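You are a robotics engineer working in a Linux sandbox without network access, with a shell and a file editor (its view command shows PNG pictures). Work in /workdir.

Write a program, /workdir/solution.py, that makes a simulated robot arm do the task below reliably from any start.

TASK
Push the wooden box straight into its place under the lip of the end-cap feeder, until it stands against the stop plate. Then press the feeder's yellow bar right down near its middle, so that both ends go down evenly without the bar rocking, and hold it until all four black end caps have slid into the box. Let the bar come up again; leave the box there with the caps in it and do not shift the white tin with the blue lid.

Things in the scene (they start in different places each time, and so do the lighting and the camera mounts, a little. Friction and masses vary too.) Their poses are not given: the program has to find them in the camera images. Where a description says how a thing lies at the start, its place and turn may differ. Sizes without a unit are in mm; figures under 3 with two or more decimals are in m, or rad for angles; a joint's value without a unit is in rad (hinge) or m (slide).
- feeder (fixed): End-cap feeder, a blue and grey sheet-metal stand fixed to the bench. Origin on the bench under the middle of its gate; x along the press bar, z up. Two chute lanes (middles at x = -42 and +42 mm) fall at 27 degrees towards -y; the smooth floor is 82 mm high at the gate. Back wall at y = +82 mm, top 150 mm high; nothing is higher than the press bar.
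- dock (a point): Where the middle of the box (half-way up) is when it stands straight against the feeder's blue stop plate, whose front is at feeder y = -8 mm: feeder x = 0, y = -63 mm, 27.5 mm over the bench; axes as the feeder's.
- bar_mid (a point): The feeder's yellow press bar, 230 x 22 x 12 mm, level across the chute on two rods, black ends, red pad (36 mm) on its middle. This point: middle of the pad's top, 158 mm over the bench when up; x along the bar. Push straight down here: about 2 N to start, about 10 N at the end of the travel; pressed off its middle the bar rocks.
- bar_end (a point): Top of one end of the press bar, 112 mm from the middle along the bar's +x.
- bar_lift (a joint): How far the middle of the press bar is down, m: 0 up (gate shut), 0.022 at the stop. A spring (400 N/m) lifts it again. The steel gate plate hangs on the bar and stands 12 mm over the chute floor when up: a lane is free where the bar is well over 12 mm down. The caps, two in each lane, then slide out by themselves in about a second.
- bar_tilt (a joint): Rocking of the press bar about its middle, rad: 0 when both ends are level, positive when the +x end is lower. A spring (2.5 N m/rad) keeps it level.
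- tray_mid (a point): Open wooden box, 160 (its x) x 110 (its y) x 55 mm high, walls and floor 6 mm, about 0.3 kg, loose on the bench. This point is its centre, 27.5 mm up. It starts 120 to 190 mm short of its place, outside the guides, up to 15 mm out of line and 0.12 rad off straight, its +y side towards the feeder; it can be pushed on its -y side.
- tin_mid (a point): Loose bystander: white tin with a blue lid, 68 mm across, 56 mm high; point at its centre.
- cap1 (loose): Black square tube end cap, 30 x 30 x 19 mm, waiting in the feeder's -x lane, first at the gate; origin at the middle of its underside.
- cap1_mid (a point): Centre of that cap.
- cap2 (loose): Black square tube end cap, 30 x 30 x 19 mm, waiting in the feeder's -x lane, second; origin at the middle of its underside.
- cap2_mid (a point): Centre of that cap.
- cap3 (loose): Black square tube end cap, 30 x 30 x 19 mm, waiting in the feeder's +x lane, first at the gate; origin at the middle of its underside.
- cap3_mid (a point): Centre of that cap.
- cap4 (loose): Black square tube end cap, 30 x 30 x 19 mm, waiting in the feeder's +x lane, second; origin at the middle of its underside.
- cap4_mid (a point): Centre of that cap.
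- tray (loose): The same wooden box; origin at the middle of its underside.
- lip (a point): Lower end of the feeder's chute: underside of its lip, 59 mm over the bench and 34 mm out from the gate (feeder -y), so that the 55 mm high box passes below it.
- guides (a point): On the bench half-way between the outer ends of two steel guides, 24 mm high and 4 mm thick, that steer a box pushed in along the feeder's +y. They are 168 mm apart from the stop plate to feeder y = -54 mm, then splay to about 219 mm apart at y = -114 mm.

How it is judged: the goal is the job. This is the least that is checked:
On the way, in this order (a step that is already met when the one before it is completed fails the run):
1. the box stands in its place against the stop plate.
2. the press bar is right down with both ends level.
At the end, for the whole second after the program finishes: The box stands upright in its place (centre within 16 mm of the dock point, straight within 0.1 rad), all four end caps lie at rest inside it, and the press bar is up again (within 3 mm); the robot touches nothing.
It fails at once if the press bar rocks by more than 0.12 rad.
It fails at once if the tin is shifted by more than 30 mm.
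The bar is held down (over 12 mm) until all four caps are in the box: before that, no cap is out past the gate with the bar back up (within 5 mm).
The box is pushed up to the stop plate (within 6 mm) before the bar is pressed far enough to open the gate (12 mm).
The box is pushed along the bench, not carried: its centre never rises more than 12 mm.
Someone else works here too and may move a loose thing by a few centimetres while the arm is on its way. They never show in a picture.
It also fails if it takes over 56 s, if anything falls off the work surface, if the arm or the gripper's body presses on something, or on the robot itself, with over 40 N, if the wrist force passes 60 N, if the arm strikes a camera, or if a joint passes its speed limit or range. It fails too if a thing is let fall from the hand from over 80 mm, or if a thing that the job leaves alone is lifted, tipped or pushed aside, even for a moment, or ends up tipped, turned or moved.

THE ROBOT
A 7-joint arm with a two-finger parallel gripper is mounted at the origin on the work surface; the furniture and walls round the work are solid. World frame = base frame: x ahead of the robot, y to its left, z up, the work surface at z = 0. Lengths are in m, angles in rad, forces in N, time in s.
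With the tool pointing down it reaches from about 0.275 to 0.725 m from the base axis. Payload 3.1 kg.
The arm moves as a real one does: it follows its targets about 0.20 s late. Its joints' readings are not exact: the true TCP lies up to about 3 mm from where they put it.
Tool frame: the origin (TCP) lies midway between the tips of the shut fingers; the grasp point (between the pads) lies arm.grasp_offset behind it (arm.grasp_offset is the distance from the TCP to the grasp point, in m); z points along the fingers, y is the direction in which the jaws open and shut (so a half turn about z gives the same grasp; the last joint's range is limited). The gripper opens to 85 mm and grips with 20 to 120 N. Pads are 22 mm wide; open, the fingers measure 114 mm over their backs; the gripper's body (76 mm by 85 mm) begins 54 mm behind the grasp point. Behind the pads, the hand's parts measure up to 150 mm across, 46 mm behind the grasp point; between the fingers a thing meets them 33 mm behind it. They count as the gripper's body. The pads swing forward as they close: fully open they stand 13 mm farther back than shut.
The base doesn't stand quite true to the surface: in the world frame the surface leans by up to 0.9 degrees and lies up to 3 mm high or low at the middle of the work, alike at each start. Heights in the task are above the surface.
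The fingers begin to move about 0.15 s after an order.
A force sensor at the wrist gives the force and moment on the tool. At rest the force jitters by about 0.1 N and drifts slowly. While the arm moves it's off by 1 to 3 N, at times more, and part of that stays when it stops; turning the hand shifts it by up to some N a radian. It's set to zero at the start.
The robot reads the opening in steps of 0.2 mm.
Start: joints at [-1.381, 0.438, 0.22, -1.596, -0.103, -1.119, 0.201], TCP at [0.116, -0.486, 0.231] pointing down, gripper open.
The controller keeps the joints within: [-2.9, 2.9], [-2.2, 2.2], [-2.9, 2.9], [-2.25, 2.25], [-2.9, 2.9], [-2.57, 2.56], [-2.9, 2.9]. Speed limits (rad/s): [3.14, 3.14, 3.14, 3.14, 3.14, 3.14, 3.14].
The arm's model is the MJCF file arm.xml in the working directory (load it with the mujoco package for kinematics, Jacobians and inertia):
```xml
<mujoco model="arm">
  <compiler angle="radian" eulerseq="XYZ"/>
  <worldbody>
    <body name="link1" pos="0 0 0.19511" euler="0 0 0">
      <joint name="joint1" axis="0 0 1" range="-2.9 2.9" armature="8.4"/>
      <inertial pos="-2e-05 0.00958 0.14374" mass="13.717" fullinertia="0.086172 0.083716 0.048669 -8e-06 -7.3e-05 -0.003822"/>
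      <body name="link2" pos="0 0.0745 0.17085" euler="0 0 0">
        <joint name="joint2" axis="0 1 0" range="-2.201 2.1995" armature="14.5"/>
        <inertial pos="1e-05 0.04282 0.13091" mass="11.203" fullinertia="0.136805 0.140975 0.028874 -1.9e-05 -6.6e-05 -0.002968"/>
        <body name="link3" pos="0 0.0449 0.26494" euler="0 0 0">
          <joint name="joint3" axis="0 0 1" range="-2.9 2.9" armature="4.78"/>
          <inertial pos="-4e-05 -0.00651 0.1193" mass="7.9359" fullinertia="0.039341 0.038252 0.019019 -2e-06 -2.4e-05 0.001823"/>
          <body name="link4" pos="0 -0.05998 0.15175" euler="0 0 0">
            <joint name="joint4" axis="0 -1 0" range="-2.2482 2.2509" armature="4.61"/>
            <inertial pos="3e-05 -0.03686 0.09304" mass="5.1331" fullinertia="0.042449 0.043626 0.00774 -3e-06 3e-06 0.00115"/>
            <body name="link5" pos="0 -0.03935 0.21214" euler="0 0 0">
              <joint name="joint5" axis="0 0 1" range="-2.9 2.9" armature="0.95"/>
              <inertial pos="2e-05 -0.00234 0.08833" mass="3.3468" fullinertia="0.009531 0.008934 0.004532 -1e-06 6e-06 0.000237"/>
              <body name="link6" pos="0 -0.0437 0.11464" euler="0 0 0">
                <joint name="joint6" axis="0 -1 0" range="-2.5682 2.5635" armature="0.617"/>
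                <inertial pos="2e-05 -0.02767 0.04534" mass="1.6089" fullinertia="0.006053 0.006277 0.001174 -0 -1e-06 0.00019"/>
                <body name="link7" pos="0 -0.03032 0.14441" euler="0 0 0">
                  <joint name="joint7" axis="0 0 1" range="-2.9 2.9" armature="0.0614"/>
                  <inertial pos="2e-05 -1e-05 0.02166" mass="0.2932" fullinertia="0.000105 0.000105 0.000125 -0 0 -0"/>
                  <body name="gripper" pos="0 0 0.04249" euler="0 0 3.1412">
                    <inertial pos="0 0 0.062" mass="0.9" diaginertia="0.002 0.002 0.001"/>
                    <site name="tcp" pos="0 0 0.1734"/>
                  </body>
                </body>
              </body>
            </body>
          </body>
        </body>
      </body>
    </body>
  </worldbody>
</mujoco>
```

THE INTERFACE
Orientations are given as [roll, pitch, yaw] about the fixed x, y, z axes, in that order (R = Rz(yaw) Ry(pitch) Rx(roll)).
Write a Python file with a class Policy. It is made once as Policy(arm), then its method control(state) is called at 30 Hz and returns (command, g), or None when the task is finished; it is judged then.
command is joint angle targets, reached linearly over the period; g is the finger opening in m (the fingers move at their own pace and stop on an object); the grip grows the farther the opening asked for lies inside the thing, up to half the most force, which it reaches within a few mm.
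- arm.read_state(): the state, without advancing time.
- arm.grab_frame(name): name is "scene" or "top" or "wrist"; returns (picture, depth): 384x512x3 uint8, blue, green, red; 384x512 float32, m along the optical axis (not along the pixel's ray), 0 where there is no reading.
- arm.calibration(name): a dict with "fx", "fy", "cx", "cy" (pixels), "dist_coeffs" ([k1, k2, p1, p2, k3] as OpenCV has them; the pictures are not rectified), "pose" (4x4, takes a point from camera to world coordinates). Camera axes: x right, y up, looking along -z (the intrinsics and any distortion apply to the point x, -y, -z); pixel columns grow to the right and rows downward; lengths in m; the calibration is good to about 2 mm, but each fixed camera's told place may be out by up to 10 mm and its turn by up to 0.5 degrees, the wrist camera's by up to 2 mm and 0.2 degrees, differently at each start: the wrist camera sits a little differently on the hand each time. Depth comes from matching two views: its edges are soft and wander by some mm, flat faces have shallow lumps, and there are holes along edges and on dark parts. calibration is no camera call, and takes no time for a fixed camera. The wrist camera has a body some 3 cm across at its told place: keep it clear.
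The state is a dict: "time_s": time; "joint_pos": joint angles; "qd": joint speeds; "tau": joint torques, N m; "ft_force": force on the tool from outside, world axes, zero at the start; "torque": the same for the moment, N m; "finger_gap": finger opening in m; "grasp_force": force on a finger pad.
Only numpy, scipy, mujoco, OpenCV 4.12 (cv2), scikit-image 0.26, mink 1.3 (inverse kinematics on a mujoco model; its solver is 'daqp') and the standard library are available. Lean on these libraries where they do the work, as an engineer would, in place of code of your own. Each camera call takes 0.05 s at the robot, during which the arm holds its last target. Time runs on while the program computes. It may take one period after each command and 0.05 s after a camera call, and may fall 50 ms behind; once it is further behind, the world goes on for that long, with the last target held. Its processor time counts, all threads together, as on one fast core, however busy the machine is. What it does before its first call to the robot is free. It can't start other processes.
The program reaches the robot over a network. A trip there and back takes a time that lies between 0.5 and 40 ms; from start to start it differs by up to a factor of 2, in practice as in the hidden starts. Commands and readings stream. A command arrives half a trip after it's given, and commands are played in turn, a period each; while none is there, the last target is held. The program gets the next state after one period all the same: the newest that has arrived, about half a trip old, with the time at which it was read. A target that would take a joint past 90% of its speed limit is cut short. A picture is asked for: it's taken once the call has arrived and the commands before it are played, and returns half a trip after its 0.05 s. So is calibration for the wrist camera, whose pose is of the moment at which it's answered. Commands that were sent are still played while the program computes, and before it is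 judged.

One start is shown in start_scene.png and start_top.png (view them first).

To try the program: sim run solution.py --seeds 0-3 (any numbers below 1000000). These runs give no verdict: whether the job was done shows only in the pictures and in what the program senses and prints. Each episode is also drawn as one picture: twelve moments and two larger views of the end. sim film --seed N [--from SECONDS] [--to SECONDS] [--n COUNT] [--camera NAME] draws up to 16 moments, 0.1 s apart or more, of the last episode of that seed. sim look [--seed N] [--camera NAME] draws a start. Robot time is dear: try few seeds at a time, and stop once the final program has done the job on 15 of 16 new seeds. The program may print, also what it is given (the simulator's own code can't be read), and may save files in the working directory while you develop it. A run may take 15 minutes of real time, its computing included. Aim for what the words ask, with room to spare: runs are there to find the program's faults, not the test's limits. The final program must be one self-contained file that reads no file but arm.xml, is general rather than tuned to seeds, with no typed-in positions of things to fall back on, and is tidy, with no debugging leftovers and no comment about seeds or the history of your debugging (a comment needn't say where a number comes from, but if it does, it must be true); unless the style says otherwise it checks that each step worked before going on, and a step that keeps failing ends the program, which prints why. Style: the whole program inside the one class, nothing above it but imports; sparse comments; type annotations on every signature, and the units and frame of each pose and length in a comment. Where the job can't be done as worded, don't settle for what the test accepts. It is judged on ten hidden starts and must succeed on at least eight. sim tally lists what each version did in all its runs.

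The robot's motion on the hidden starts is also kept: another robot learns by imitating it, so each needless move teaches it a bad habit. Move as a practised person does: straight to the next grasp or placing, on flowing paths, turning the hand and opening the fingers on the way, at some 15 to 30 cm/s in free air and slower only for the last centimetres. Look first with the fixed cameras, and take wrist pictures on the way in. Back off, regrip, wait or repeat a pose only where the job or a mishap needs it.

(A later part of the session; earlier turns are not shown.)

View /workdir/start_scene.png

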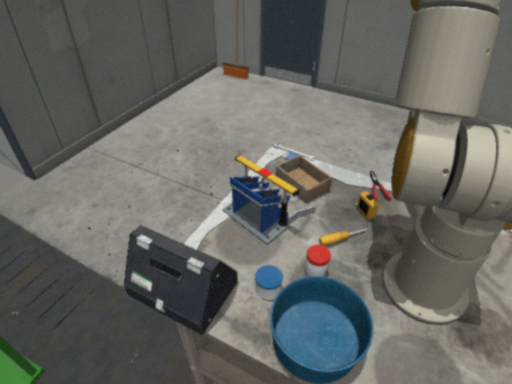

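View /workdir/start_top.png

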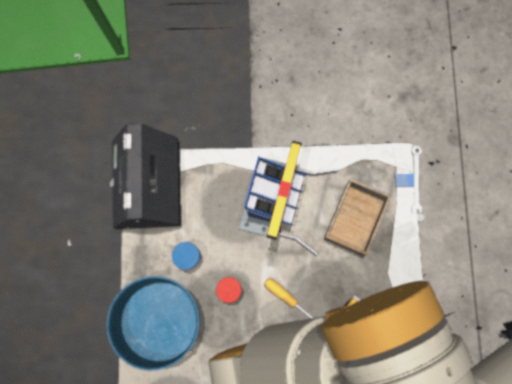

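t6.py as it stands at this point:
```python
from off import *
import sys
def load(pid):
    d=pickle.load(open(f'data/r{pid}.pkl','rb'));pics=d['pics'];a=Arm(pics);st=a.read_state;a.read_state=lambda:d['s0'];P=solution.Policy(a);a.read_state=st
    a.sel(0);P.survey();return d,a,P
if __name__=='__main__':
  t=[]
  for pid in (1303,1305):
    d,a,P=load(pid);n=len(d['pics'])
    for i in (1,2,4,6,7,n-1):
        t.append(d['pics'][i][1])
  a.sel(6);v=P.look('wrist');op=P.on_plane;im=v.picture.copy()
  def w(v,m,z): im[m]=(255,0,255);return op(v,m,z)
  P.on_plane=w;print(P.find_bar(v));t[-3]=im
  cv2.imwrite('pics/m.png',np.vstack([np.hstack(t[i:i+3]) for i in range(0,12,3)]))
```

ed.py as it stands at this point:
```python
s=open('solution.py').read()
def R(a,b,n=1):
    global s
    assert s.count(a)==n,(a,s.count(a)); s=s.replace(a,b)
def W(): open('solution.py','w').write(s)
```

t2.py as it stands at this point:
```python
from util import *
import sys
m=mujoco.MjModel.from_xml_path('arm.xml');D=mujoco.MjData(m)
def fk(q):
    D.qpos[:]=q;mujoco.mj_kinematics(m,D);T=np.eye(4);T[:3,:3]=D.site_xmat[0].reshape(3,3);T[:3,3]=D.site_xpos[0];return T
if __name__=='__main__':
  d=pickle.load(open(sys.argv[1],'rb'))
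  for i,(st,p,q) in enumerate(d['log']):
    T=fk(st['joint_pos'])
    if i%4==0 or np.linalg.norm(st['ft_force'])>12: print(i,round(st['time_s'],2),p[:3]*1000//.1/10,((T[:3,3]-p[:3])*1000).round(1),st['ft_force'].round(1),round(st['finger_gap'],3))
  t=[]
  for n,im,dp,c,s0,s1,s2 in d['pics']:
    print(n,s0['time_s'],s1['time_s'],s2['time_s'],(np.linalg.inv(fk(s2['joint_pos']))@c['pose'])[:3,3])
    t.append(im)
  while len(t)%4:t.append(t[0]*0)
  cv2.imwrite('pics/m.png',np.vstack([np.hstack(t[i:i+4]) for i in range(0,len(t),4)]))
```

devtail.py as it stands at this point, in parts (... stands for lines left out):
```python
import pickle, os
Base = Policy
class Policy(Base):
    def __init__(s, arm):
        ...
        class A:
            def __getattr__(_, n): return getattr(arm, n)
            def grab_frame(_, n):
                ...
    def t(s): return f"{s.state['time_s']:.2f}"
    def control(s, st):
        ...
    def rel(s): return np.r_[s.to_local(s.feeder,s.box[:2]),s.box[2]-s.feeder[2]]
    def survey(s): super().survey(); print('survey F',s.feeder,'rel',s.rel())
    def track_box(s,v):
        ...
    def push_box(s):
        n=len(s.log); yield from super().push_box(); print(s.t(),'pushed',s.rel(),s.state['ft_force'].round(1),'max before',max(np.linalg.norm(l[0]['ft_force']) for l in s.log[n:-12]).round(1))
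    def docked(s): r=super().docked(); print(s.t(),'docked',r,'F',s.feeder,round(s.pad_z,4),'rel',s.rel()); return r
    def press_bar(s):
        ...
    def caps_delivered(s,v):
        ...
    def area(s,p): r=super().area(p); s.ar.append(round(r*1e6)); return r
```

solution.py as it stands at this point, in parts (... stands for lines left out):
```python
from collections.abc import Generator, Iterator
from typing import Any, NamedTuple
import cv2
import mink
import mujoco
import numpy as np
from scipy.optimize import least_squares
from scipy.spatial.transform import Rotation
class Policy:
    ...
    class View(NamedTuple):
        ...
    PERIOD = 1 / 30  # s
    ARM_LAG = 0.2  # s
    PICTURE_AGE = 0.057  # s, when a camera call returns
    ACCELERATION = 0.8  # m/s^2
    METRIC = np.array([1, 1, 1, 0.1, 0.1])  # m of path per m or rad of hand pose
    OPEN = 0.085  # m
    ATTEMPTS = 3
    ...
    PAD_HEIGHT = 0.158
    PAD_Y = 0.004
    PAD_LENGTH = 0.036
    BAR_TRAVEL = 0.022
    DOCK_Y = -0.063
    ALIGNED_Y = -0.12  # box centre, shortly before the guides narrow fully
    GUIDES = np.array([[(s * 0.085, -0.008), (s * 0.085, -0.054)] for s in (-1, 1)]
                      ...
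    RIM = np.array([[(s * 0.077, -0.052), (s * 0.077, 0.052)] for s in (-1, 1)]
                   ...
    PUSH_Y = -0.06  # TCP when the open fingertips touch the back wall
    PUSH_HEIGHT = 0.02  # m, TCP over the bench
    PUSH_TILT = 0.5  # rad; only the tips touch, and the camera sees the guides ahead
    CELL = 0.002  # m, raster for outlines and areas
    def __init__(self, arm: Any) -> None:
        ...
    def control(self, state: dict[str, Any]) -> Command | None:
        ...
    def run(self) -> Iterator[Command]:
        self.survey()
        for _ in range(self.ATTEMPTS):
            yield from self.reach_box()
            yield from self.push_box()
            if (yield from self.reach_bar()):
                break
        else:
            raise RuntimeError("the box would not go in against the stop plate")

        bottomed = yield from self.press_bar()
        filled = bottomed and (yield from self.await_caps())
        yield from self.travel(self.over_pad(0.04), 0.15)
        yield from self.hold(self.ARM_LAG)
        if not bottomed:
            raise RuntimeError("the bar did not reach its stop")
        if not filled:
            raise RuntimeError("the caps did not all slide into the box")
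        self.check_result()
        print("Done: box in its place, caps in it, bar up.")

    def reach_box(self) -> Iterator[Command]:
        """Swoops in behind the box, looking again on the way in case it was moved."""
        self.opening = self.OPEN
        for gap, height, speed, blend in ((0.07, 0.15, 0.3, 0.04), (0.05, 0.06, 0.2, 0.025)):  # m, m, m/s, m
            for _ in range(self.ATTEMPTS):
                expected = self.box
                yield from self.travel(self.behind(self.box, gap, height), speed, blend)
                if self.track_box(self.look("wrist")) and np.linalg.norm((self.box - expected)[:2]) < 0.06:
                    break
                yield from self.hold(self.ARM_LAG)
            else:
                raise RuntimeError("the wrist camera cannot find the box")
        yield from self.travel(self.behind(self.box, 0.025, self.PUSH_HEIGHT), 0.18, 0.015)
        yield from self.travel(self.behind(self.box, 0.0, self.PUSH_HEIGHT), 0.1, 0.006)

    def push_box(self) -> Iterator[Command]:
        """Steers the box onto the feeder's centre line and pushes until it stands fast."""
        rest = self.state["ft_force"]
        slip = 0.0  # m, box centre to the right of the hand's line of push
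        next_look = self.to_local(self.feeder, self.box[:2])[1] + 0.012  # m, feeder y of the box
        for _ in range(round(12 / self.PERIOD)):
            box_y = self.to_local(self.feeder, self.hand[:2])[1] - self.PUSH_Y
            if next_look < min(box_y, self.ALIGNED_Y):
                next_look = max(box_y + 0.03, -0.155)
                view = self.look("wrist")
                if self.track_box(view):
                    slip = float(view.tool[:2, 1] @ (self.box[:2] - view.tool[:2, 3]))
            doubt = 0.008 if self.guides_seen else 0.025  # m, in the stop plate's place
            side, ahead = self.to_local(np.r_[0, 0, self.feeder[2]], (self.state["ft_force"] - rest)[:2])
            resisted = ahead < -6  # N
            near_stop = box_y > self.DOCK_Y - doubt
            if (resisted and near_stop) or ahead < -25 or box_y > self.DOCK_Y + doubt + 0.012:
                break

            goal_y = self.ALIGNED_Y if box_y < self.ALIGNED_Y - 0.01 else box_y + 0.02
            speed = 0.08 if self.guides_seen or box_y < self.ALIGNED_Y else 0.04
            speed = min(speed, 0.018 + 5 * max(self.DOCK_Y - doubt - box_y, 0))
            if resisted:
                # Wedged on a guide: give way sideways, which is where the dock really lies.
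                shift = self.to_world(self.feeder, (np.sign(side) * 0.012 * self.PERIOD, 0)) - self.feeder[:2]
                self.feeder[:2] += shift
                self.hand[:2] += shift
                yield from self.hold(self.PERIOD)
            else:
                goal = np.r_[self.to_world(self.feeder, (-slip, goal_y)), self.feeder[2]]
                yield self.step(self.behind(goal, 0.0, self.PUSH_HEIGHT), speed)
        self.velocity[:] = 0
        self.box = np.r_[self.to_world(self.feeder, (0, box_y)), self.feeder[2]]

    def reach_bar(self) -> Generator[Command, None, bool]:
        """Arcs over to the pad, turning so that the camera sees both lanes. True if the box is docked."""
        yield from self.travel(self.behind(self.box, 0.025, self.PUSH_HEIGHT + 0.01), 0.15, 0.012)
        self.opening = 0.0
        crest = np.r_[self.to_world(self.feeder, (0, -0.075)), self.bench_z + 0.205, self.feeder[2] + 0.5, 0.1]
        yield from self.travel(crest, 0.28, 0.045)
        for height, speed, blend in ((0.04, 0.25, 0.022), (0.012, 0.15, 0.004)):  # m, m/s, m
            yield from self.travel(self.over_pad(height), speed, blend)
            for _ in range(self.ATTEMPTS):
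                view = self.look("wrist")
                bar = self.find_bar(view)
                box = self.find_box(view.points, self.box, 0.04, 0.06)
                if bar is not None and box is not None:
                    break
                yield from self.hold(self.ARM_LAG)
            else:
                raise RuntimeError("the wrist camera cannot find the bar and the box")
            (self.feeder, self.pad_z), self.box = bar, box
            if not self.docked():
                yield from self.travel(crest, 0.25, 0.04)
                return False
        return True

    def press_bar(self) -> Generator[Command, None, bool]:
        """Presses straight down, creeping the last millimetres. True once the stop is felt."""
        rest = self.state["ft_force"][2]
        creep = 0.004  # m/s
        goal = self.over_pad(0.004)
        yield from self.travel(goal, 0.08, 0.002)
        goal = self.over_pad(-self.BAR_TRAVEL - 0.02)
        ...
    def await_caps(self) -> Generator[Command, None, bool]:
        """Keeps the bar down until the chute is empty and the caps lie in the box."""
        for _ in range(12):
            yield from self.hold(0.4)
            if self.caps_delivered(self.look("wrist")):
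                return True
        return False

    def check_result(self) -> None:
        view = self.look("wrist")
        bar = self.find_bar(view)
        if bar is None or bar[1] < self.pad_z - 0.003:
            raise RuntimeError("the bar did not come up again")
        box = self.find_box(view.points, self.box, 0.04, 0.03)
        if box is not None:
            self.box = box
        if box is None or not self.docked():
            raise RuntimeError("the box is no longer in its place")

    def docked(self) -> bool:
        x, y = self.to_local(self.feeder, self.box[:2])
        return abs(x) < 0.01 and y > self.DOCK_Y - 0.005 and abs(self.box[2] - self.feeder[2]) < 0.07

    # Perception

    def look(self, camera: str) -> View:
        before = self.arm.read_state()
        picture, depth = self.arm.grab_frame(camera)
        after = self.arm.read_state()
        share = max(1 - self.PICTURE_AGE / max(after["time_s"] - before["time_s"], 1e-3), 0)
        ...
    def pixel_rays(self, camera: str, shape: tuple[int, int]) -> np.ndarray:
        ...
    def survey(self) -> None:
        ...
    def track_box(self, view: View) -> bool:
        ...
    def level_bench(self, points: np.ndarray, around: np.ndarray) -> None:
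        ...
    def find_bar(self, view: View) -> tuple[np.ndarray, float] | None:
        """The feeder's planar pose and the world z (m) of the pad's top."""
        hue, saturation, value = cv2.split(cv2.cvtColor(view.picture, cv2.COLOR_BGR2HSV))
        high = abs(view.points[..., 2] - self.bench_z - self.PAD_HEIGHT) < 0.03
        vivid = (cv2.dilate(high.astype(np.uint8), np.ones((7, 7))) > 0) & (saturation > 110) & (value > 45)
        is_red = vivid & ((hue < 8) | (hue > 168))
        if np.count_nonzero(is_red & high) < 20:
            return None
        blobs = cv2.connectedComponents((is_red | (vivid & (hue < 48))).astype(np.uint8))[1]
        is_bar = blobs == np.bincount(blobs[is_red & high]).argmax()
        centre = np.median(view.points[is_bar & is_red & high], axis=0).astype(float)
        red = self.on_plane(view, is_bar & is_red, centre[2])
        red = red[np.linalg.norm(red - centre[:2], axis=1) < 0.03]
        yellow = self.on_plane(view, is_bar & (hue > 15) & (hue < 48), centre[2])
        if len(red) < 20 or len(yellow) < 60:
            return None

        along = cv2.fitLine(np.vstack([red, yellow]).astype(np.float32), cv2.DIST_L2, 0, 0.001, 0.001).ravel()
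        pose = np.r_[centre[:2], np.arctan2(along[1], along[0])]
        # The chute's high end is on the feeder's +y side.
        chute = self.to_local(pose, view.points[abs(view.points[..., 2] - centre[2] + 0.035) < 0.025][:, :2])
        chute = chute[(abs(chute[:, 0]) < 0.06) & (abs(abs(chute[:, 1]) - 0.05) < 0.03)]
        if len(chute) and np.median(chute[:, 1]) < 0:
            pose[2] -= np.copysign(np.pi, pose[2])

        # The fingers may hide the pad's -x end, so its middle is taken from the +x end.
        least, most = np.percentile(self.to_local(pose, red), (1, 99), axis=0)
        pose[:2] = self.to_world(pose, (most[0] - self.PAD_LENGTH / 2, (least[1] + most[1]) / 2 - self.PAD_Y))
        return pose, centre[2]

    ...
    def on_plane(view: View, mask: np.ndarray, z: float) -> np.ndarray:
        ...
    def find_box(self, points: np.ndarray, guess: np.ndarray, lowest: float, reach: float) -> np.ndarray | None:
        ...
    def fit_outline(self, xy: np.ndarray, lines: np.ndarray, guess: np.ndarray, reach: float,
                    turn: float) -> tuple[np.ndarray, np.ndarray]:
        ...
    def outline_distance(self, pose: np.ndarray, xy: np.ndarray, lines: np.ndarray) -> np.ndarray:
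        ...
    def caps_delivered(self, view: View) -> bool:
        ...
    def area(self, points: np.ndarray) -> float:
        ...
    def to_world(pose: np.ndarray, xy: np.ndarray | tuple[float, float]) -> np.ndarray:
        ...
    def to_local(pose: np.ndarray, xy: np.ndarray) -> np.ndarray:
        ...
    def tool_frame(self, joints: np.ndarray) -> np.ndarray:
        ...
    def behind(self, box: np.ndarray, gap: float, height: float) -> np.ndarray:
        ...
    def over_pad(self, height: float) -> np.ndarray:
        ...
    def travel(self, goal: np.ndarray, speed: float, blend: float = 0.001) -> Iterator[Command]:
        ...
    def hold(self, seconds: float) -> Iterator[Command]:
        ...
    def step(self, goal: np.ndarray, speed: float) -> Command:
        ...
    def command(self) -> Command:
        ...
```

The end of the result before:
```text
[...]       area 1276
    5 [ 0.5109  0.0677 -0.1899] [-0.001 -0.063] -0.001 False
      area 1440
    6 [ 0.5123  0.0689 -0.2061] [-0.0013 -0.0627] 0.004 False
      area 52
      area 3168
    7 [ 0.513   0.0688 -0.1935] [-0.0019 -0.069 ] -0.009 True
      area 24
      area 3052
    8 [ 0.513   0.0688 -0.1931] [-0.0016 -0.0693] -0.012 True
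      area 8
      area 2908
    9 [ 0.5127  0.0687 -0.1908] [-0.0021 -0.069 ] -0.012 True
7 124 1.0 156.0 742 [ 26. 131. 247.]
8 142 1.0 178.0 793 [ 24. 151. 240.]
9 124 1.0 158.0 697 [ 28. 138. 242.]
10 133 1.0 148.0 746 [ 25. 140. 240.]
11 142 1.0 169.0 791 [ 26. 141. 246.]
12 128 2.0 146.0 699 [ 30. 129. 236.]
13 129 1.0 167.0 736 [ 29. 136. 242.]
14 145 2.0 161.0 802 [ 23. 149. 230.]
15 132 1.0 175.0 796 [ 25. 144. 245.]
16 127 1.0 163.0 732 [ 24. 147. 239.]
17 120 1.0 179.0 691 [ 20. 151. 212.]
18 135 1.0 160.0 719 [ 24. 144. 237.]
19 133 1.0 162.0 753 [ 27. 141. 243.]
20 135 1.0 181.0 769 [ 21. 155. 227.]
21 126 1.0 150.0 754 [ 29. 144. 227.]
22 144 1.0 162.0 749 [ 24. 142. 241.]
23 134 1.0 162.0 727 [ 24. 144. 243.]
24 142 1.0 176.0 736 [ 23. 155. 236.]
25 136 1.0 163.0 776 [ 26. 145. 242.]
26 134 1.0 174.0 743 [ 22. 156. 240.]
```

```bash
cd /workdir; cat > t9.py <<'E'
from t6 import *
out=[]
for pid in sys.argv[1:]:
    d,a,P=load(pid);n=len(d['pics']);row=[]
    for i in (6,n-1):
        a.sel(i);v=P.look('wrist');F,z=P.find_bar(v);F[2]=P.feeder[2]
        ok=np.isfinite(v.points[...,2]);L=P.to_local(F,v.points[ok][:,:2]);h=v.points[ok][:,2]-z+.158;c=v.picture[ok]
        im=np.full((480,720,3),255,np.uint8);k=(h>.012)&(h<.062)
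        u=((L[k,0]+.12)*3000).astype(int);w=((.01-L[k,1])*3000).astype(int);g=(u>=0)&(u<719)&(w>=0)&(w<479)
        for du in (0,1):im[w[g],u[g]+du]=c[k][g]*.7
        for y in (-.008,-.112): cv2.line(im,(0,int((.01-y)*3000)),(900,int((.01-y)*3000)),(0,200,0),1)
        row.append(im)
    out.append(np.hstack(row))
cv2.imwrite('pics/m.png',np.vstack(out))
E
python t9.py 1301 1303 1305
```

View /workdir/pics/m.png

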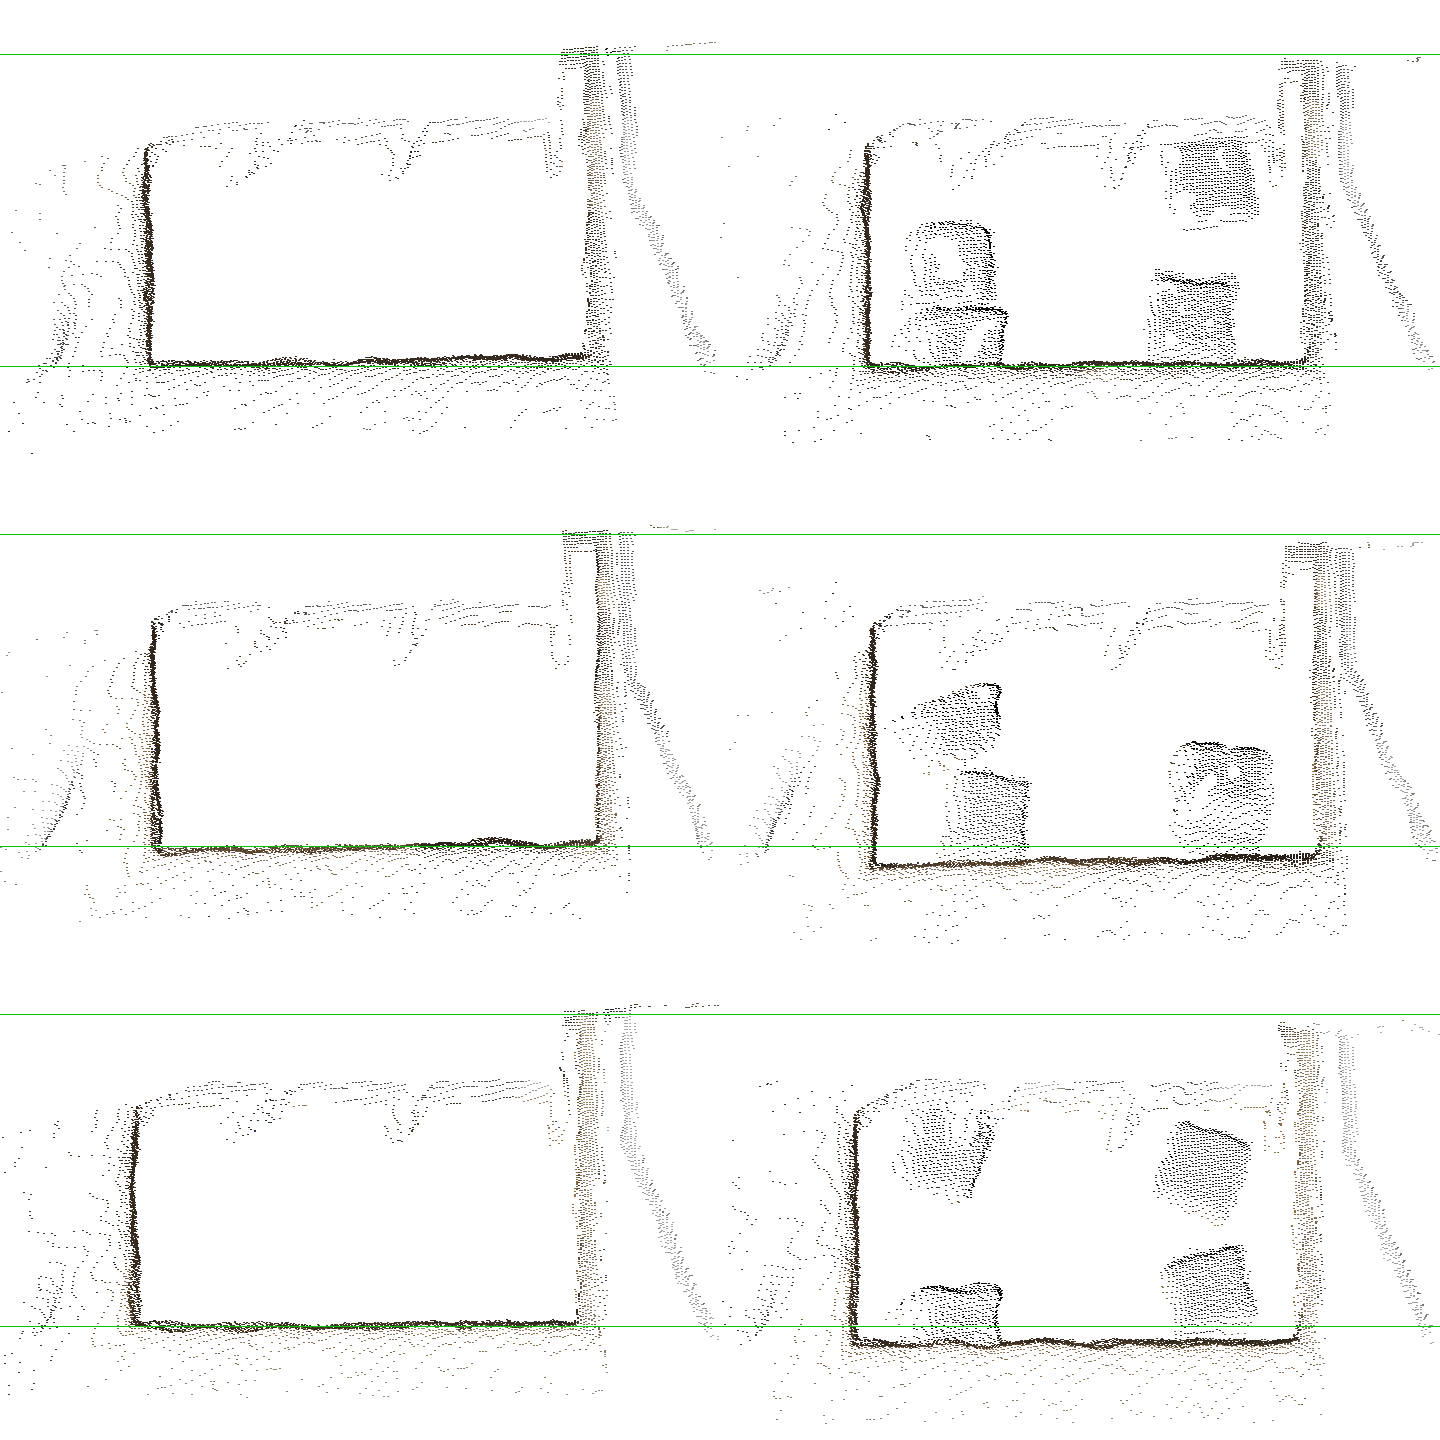

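```bash
cd /workdir; python - <<'E'
import ed; from ed import R,W
R("saturation > 110","saturation > 85")
R('''        for _ in range(self.ATTEMPTS):
            yield from self.reach_box()
            yield from self.push_box()
            if (yield from self.reach_bar()):
                break
        else:
            raise RuntimeError("the box would not go in against the stop plate")

''','''        yield from self.dock_box()
''')
R('''        self.check_result()
        print("Done: box in its place, caps in it, bar up.")
''','''
        view = self.look("wrist")
        bar = self.find_bar(view)
        if bar is None or bar[1] < self.pad_z - 0.003:
            raise RuntimeError("the bar did not come up again")
        box = self.find_box(view.points, self.box, 0.04, 0.06)
        if box is None:
            raise RuntimeError("the wrist camera cannot find the filled box")
        self.box = box
        if not self.docked(0.011):  # the falling caps knock the box back by some mm
            yield from self.dock_box()
        print("Done: box in its place, caps in it, bar up.")

    def dock_box(self) -> Iterator[Command]:
        """Ends just over the pad, having seen the box against the stop plate."""
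        for _ in range(self.ATTEMPTS):
            yield from self.reach_box()
            yield from self.push_box()
            if (yield from self.reach_bar()):
                return
        raise RuntimeError("the box would not go in against the stop plate")
''')
a=ed.s.index("    def check_result");b=ed.s.index("    # Perception")
ed.s=ed.s[:a]+'''    def docked(self, gap: float) -> bool:
        """True if the box stands straight between the guides, less than `gap` (m) from the stop plate."""
        x, y = self.to_local(self.feeder, self.box[:2])
        return abs(x) < 0.01 and y > self.DOCK_Y - gap and abs(self.box[2] - self.feeder[2]) < 0.07

'''+ed.s[b:]
R("if not self.docked():","if not self.docked(0.004):")
W()
E
sed -i 's/def docked(s): r=super().docked()/def docked(s,g): r=super().docked(g)/' devtail.py; cat solution.py devtail.py > dev.py; sim run dev.py --seeds 10-17
```

```text
seed 10: ran (12.75 s, 0.12 s of it while the program computed)
  peaks (forces smoothed over 0.04 s; joint_speed as a share of its limit): {'wrist_N': 21.92, 'joint_speed': 0.66}
  printed:
    survey F [ 0.4617  0.0142 -0.2007] rel [-0.0057 -0.242  -0.1685]
    1.52 track True False F [0.4617 0.0142] rel [-0.0084 -0.2478 -0.1679] -0.0013
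    2.08 track True False F [0.4617 0.0142] rel [-0.0055 -0.2502 -0.1681] 0.0009
    2.98 track True False F [0.4617 0.0142] rel [-0.0051 -0.2495 -0.1653] -0.0001
    4.10 track True True F [0.4642 0.01  ] rel [-0.0054 -0.1708 -0.0659] 0.0008
    4.53 track True True F [0.4642 0.01  ] rel [-0.0026 -0.1416 -0.0299] -0.0005
    6.15 pushed [ 0.     -0.0563  0.    ] [-0.2 -6.8  2.4] max before 2.3
    7.72 docked True F [ 0.4625  0.0095 -0.1868] 0.1593 rel [ 0.0013 -0.0628 -0.0054]
    8.05 docked True F [ 0.4636  0.0093 -0.1912] 0.1601 rel [ 0.0013 -0.0628 -0.0014]
    10.04 pressed True to_stop -0.0011
    10.44 caps True [32, 2724] F [-0.9  0.9 21.8] slope 0.006
    11.33 docked True F [ 0.4636  0.0093 -0.1912] 0.1601 rel [ 0.0012 -0.0645  0.0024]
    Done: box in its place, caps in it, bar up.
    pid 1700
seed 11: ran (12.25 s, 0.27 s of it while the program computed)
  peaks (forces smoothed over 0.04 s; joint_speed as a share of its limit): {'wrist_N': 22.03, 'joint_speed': 0.82}
  printed:
    survey F [ 0.4646 -0.0039 -0.4288] rel [-0.0099 -0.189  -0.1627]
    1.54 track True False F [ 0.4646 -0.0039] rel [ 0.0001 -0.1902 -0.2147] -0.0024
    2.15 track True True F [ 0.4767 -0.0061] rel [-0.01   -0.191  -0.1982] -0.0001
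    3.08 track True True F [ 0.4767 -0.0061] rel [-0.009  -0.1902 -0.1974] -0.0001
    3.62 track True True F [ 0.4797 -0.003 ] rel [-0.0065 -0.1697 -0.1122] 0.0002
    5.71 pushed [-0.    -0.056  0.   ] [-1.9 -8.3  2.5] max before 2.5
    7.28 docked True F [ 0.4762 -0.0044 -0.4323] 0.1598 rel [ 0.0046 -0.0642  0.0118]
    7.58 docked True F [ 0.4759 -0.0049 -0.4349] 0.1604 rel [ 0.005  -0.0631  0.022 ]
    9.60 pressed True to_stop -0.0011
    10.00 caps True [40, 3212] F [-7.8  0.7 20.8] slope 0.003
    10.89 docked True F [ 0.4759 -0.0049 -0.4349] 0.1604 rel [ 0.005  -0.0645  0.0136]
    Done: box in its place, caps in it, bar up.
    pid 1701
seed 12: ran (13.22 s, 0.27 s of it while the program computed)
  peaks (forces smoothed over 0.04 s; joint_speed as a share of its limit): {'wrist_N': 21.99, 'joint_speed': 0.66}
  printed:
    survey F [ 0.4553 -0.0343 -0.1715] rel [ 0.0043 -0.2207 -0.027 ]
    1.64 track True False F [ 0.4553 -0.0343] rel [ 0.0047 -0.2328 -0.0048] 0.0027
    2.14 track True True F [ 0.4565 -0.0455] rel [ 0.0031 -0.2238 -0.0069] 0.004
    3.07 track True True F [ 0.4565 -0.0455] rel [ 0.0032 -0.2228 -0.0098] 0.0032
    3.88 track True True F [ 0.4585 -0.0433] rel [ 0.0007 -0.1766 -0.009 ] 0.0032
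    4.38 track True True F [ 0.4585 -0.0425] rel [ 0.001  -0.1419 -0.0017] 0.0027
    6.10 pushed [-0.     -0.0559  0.    ] [-0.1 -7.5  3.7] max before 2.3
    7.67 docked True F [ 0.4572 -0.0436 -0.1545] 0.1624 rel [ 0.0007 -0.0627 -0.0027]
    7.93 docked True F [ 0.4579 -0.0434 -0.1684] 0.1625 rel [ 0.002  -0.0627  0.0151]
    10.47 pressed True to_stop -0.0032
    10.87 caps True [8, 2432] F [-0.9  1.2 22.2] slope 0.001
    11.79 docked True F [ 0.4579 -0.0434 -0.1684] 0.1625 rel [ 0.0016 -0.064   0.0104]
    Done: box in its place, caps in it, bar up.
    pid 1702
seed 13: ran (12.58 s, 0.06 s of it while the program computed)
  peaks (forces smoothed over 0.04 s; joint_speed as a share of its limit): {'wrist_N': 22.28, 'joint_speed': 0.69}
  printed:
    survey F [ 0.4874 -0.0134 -0.4219] rel [ 0.0129 -0.1904 -0.1794]
    1.52 track True False F [ 0.4874 -0.0134] rel [ 0.0068 -0.2018 -0.1815] 0.0008
    2.12 track True True F [ 0.4817 -0.0218] rel [ 0.0111 -0.192  -0.1789] 0.0021
    3.02 track True True F [ 0.4817 -0.0218] rel [ 0.0122 -0.1909 -0.1794] 0.0028
    3.49 track True True F [ 0.4833 -0.0208] rel [ 0.0068 -0.1704 -0.1061] 0.0032
    5.59 pushed [ 0.     -0.0545  0.    ] [-1.  -8.3  3.2] max before 2.2
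    7.16 docked True F [ 0.4806 -0.0218 -0.4084] 0.1619 rel [ 0.0047 -0.063   0.0005]
    7.53 docked True F [ 0.481  -0.0217 -0.4158] 0.162 rel [ 0.0045 -0.0629  0.0079]
    9.89 pressed True to_stop -0.0026
    10.29 caps True [24, 2864] F [-3.7  1.1 22.1] slope 0.003
    11.22 docked True F [ 0.481  -0.0217 -0.4158] 0.162 rel [ 0.005  -0.0648  0.0048]
    Done: box in its place, caps in it, bar up.
    pid 1703
seed 14: ran (13.57 s, 0.12 s of it while the program computed)
  peaks (forces smoothed over 0.04 s; joint_speed as a share of its limit): {'wrist_N': 19.86, 'joint_speed': 0.62}
  printed:
    survey F [ 0.4985  0.0304 -0.2732] rel [-0.0086 -0.2185 -0.1624]
    1.63 track True False F [0.4985 0.0304] rel [-0.0052 -0.2335 -0.1654] -0.001
    2.19 track True False F [0.4985 0.0304] rel [-0.0033 -0.2328 -0.1568] 0.0015
    3.12 track True False F [0.4985 0.0304] rel [-0.0025 -0.2319 -0.1558] 0.0008
    4.01 track True False F [0.4985 0.0304] rel [-0.0017 -0.1724 -0.0655] 0.002
    4.47 track True False F [0.4985 0.0304] rel [-0.0007 -0.1413 -0.0315] 0.0015
    6.59 pushed [-0.     -0.0662  0.    ] [ 1.3 -8.2  0.6] max before 12.9
    8.16 docked True F [ 0.5004  0.0153 -0.2565] 0.1608 rel [-0.0009 -0.062  -0.0009]
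    8.55 docked True F [ 0.5015  0.0164 -0.2587] 0.1617 rel [-0.0022 -0.0625 -0.005 ]
    10.84 pressed True to_stop -0.0024
    11.24 caps True [40, 2808] F [-1.3  1.  19.7] slope 0.006
    12.17 docked True F [ 0.5015  0.0164 -0.2587] 0.1617 rel [-0.002  -0.0633 -0.0161]
    Done: box in its place, caps in it, bar up.
    pid 1732
seed 15: ran (12.92 s, 0.12 s of it while the program computed)
  peaks (forces smoothed over 0.04 s; joint_speed as a share of its limit): {'wrist_N': 22.66, 'joint_speed': 0.88}
  printed:
    survey F [ 0.4834  0.0587 -0.419 ] rel [ 0.0023 -0.2436 -0.1632]
    1.49 track True False F [0.4834 0.0587] rel [ 0.0019 -0.2504 -0.1634] -0.0016
    2.08 track True False F [0.4834 0.0587] rel [ 0.0028 -0.2494 -0.1478] -0.001
    3.02 track True False F [0.4834 0.0587] rel [ 0.0041 -0.249  -0.1475] 0.0011
    4.11 track True True F [0.4857 0.0554] rel [-0.0002 -0.1715 -0.0576] 0.0022
    4.58 track True True F [0.4859 0.0552] rel [ 0.0006 -0.1427 -0.0337] 0.0011
    6.14 pushed [ 0.     -0.0576  0.    ] [-2.2 -7.1  3. ] max before 2.7
    7.71 docked True F [ 0.4854  0.0536 -0.4151] 0.1608 rel [ 0.0059 -0.0642  0.0102]
    8.03 docked True F [ 0.4869  0.0539 -0.4331] 0.1606 rel [ 0.0059 -0.0634  0.0228]
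    10.27 pressed True to_stop -0.0018
    10.67 caps True [36, 2624] F [-9.  -0.2 21.2] slope -0.003
    11.56 docked True F [ 0.4869  0.0539 -0.4331] 0.1606 rel [ 0.0064 -0.0651  0.029 ]
    Done: box in its place, caps in it, bar up.
    pid 1735
seed 16: ran (12.75 s, 0.07 s of it while the program computed)
  peaks (forces smoothed over 0.04 s; joint_speed as a share of its limit): {'wrist_N': 19.02, 'joint_speed': 0.62}
  printed:
    survey F [ 0.4805 -0.0447 -0.1195] rel [-0.0089 -0.1858 -0.027 ]
    1.73 track True False F [ 0.4805 -0.0447] rel [-0.0042 -0.1834 -0.0159] 0.0031
    2.33 track True True F [ 0.4891 -0.0423] rel [-0.0105 -0.1878 -0.014 ] 0.0041
    3.25 track True True F [ 0.4901 -0.0428] rel [-0.0105 -0.1863 -0.0137] 0.0024
    3.71 track True True F [ 0.4908 -0.0402] rel [-0.0078 -0.166  -0.0139] 0.0025
    5.77 pushed [-0.     -0.0539  0.    ] [-0.3 -5.7  2.2] max before 2.4
    7.30 docked True F [ 0.4881 -0.0417 -0.1035] 0.162 rel [ 0.0016 -0.0626  0.0017]
    7.69 docked True F [ 0.4896 -0.0398 -0.1144] 0.1628 rel [ 0.0013 -0.0624 -0.0067]
    10.06 pressed True to_stop -0.0031
    10.46 caps True [84, 2764] F [-3.3  1.2 18.9] slope 0.003
    11.38 docked True F [ 0.4896 -0.0398 -0.1144] 0.1628 rel [ 0.0018 -0.0674  0.0001]
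    Done: box in its place, caps in it, bar up.
    pid 1738
seed 17: ran (13.26 s, 0.15 s of it while the program computed)
  peaks (forces smoothed over 0.04 s; joint_speed as a share of its limit): {'wrist_N': 21.4, 'joint_speed': 0.65}
  printed:
    survey F [ 0.4521 -0.0137 -0.0789] rel [ 0.0012 -0.2423 -0.0432]
    1.73 track True False F [ 0.4521 -0.0137] rel [ 0.0103 -0.2506 -0.0211] 0.002
    2.25 track True False F [ 0.4521 -0.0137] rel [ 0.0107 -0.2505 -0.0133] 0.0037
    3.17 track True False F [ 0.4521 -0.0137] rel [ 0.0109 -0.2492 -0.0089] 0.003
    4.28 track True True F [ 0.4639 -0.0198] rel [-0.0068 -0.1698 -0.0111] 0.0046
    4.72 track True True F [ 0.4639 -0.0198] rel [-0.0055 -0.1427 -0.009 ] 0.0021
    6.38 pushed [ 0.     -0.0562  0.    ] [ 0.4 -7.2  2.7] max before 2.7
    7.94 docked True F [ 0.4633 -0.0213 -0.0689] 0.1615 rel [ 0.0026 -0.0635 -0.0037]
    8.21 docked True F [ 0.464  -0.0211 -0.0823] 0.1617 rel [ 0.0027 -0.0634  0.0097]
    10.57 pressed True to_stop -0.0024
    10.97 caps True [24, 2808] F [-0.5  0.6 21.5] slope 0.002
    11.90 docked True F [ 0.464  -0.0211 -0.0823] 0.1617 rel [ 0.0028 -0.069   0.0113]
    Done: box in its place, caps in it, bar up.
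    pid 1756
seed 10 drawn, picture: /workdir/pics/film_18_10.png
seed 11 drawn, picture: /workdir/pics/film_18_11.png
seed 12 drawn, picture: /workdir/pics/film_18_12.png
seed 13 drawn, picture: /workdir/pics/film_18_13.png
seed 14 drawn, picture: /workdir/pics/film_18_14.png
seed 15 drawn, picture: /workdir/pics/film_18_15.png
seed 16 drawn, picture: /workdir/pics/film_18_16.png
seed 17 drawn, picture: /workdir/pics/film_18_17.png
8 run
```

```bash
cd /workdir; cat > t10.py <<'E'
from t6 import *
from t2 import fk
d,a,P=load(1732);fo=P.fit_outline;t=[]
def w(xy,lines,g,*x):
    r=fo(xy,lines,g,*x)
    if lines is P.GUIDES:
        print(r);im=np.full((384,512,3),255,np.uint8);L=P.to_local(g,xy);q=np.c_[L[:,0]*1800+256,-L[:,1]*1800].astype(int).clip(0,[511,383]);im[q[:,1],q[:,0]]=0
        for l in P.to_local(g,P.to_world(r[0],lines)): cv2.line(im,*[(int(p[0]*1800+256),int(-p[1]*1800)) for p in l],(0,0,255))
        t.append(np.vstack([v.picture,im]))
    return r
P.fit_outline=w
for i in (2,3,4,5): a.sel(i);v=P.look('wrist');P.track_box(v)
cv2.imwrite('pics/m.png',np.hstack(t))
for st,h,q in d['log'][135:195:2]: print(round(st['time_s'],2),P.to_local(P.feeder,h[:2]),P.to_local(P.feeder,fk(st['joint_pos'])[:2,3]),st['ft_force'].round(1))
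for pid in (1735,1701,1732):
  d=pickle.load(open(f'data/r{pid}.pkl','rb'));Q=np.array([l[2] for l in d['log']]);V=abs(np.diff(Q,axis=0))*30;qd=abs(np.array([l[0]['qd'] for l in d['log']]))
  print(V.max(0),V.argmax(0),qd.max(0),qd.argmax(0));print(Q.min(0),Q.max(0))
print(Q[::15])
E
python t10.py
```

View /workdir/pics/m.png

View /workdir/pics/film_18_15.png

```text
(array([ 0.5002,  0.0162, -0.2732]), array([0.0333, 0.    , 1.    , 0.2667]))
(array([ 0.4926,  0.0055, -0.2732]), array([0.    , 0.    , 0.4667, 0.    ]))
(array([ 0.5036,  0.0185, -0.2732]), array([0.3333, 0.0667, 0.3   , 1.    ]))
(array([ 0.5048,  0.0183, -0.2732]), array([0.7333, 0.7333, 0.    , 0.7   ]))
4.92 [-0.0017 -0.1635] [-0.0025 -0.1715] [-0.1  0.7 -0.2]
4.99 [-0.0016 -0.1608] [-0.0025 -0.1687] [-0.4 -0.6 -0.1]
5.06 [-0.0016 -0.1582] [-0.0021 -0.1669] [ 0.3 -1.7  0.1]
5.12 [-0.0016 -0.1555] [-0.0016 -0.1647] [ 0.8 -1.1  0.5]
5.19 [-0.0015 -0.1528] [-0.0015 -0.1622] [ 0.4 -1.6  0.5]
5.26 [-0.0015 -0.1503] [-0.0015 -0.1596] [ 0.2 -1.5  0.5]
5.33 [-0.0015 -0.1485] [-0.0015 -0.157 ] [-0.2 -1.4  0.6]
5.39 [-0.0015 -0.1472] [-0.0014 -0.1543] [ 0.5 -1.6  0.5]
5.46 [-0.0015 -0.146 ] [-0.0015 -0.1517] [ 0.3 -1.1  0. ]
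5.53 [-0.0015 -0.1448] [-0.0015 -0.1496] [ 0.7 -1.   0.3]
5.59 [-0.0015 -0.1436] [-0.0015 -0.1481] [ 0.8 -1.4  0.1]
5.66 [-0.0014 -0.1424] [-0.0014 -0.1468] [ 0.3 -1.1 -0.2]
5.72 [-0.0014 -0.1412] [-0.0013 -0.1456] [ 0.7 -1.3  0.2]
5.79 [-0.0014 -0.14  ] [-0.0013 -0.1443] [ 0.3 -1.3  0.5]
5.86 [-0.0014 -0.1388] [-0.0013 -0.1431] [ 0.5 -1.3  0.1]
5.92 [-0.0014 -0.1376] [-0.0013 -0.1418] [ 0.2 -1.3  0.3]
5.99 [-0.0014 -0.1364] [-0.0013 -0.1406] [ 0.4 -1.4  0.3]
6.06 [-0.0014 -0.1352] [-0.0013 -0.1393] [ 0.9 -1.6  0.6]
6.12 [-0.0014 -0.134 ] [-0.0013 -0.1381] [ 0.6 -1.2 -0.1]
6.19 [-0.0014 -0.1328] [-0.0013 -0.1369] [ 1.3 -0.7 -0.3]
6.26 [-0.0014 -0.1316] [-0.0013 -0.1356] [ 0.6 -0.6 -0.6]
6.33 [-0.0014 -0.1304] [-0.0011 -0.1344] [ 0.4 -1.9 -0.5]
6.39 [-0.0014 -0.1292] [-0.0009 -0.1332] [ 1.2 -2.2 -0.5]
6.46 [-0.0014 -0.128 ] [-0.0008 -0.132 ] [ 1.4 -1.7  0. ]
6.53 [-0.0014 -0.1268] [-0.0008 -0.1307] [ 2.  -2.2 -0.2]
6.59 [-0.0013 -0.1271] [-0.0005 -0.1302] [ 1.3 -8.2  0.6]
6.66 [-0.001  -0.1312] [-0.0003 -0.13  ] [ -0.1 -13.1   2.7]
6.72 [-0.0005 -0.1382] [-0.0003 -0.1299] [ -0.6 -15.6   1.4]
6.79 [-0.0001 -0.1442] [-0.0003 -0.13  ] [  0.5 -12.2  -1.7]
6.86 [ 0.0003 -0.148 ] [-0.0005 -0.1302] [ 4.1 -7.  -3.6]
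[1.5511 0.8765 1.1224 0.9027 1.4    0.9767 3.5126] [186 185 196   9 193 198 192] [1.3402 0.8072 0.8975 0.7917 0.9334 0.9611 2.7556] [193 192 192  16 201 205 203]
[-1.7882  0.205   0.2181 -2.2482 -0.3521 -1.1072 -1.809 ] [-0.1534  0.7793  1.2078 -1.612   0.2997 -0.337   0.9663]
[1.4714 0.9889 1.1549 0.9174 1.3689 0.8855 3.1317] [170 169 169   9 166 181 177] [1.308  0.9147 0.9673 0.8039 1.1296 0.8705 2.5806] [178 176 176  16 173 189 184]
[-1.8043  0.2154  0.2181 -2.2482 -0.4367 -1.1071 -1.8203] [-0.2651  0.8131  1.1994 -1.6121  0.2946 -0.3932  0.8421]
[1.4896 1.3968 1.3553 0.776  1.6752 0.7968 2.0876] [208 199 200   9 199 213 222] [1.3079 1.1645 0.9306 0.6833 1.0473 0.719  1.932 ] [214 207  45  17 206 222  29]
[-1.6507  0.261   0.2183 -2.2482 -0.5184 -1.1075 -1.6546] [-0.2585  0.8948  1.2162 -1.6115  0.1904 -0.4523  0.7352]
[[-1.3775  0.4326  0.2183 -1.6115 -0.1018 -1.1075  0.198 ]
 [-1.3321  0.3018  0.3054 -1.8912 -0.0596 -0.8399 -0.3168]
 [-1.4639  0.303   0.556  -1.9949  0.1785 -0.7632 -1.2598]
 [-1.6183  0.5285  0.997  -1.8928  0.03   -0.9752 -1.6539]
 [-1.6457  0.7873  1.1638 -1.9357 -0.2723 -0.9283 -1.5361]
 [-1.5814  0.8934  1.1528 -2.007  -0.4195 -0.8103 -1.4153]
 [-1.5248  0.8902  1.1694 -2.058  -0.444  -0.7646 -1.356 ]
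 [-1.4616  0.8868  1.1841 -2.0941 -0.463  -0.7337 -1.3088]
 [-1.392   0.8839  1.196  -2.1181 -0.4793 -0.7088 -1.2621]
 [-1.3539  0.8777  1.1991 -2.1432 -0.4927 -0.6744 -1.2131]
 [-1.3249  0.8718  1.1998 -2.1636 -0.504  -0.6451 -1.1723]
 [-1.3087  0.8685  1.1994 -2.174  -0.5102 -0.6292 -1.1501]
 [-1.292   0.8651  1.1985 -2.1839 -0.5166 -0.6132 -1.1276]
 [-1.3293  0.7917  1.2147 -2.1906 -0.4483 -0.6183 -1.1292]
 [-0.7991  0.3164  0.8124 -2.2016 -0.1455 -0.5222 -0.5501]
 [-0.448   0.307   0.7027 -1.9796 -0.2747 -0.8708  0.347 ]
 [-0.3087  0.4275  0.6371 -1.8428 -0.3021 -0.971   0.7251]
 [-0.2807  0.4699  0.5956 -1.8631 -0.328  -0.9074  0.7285]
 [-0.2656  0.4886  0.5755 -1.869  -0.3371 -0.8817  0.7329]
 [-0.2628  0.4923  0.5717 -1.8701 -0.3389 -0.8767  0.7338]
 [-0.26    0.496   0.5679 -1.8712 -0.3407 -0.8718  0.7348]
 [-0.2595  0.4965  0.5673 -1.8713 -0.3409 -0.8711  0.7348]
 [-0.3076  0.4302  0.6309 -1.8415 -0.3032 -0.9673  0.7134]
 [-0.342   0.3881  0.6752 -1.8148 -0.2785 -1.0352  0.6997]]
```

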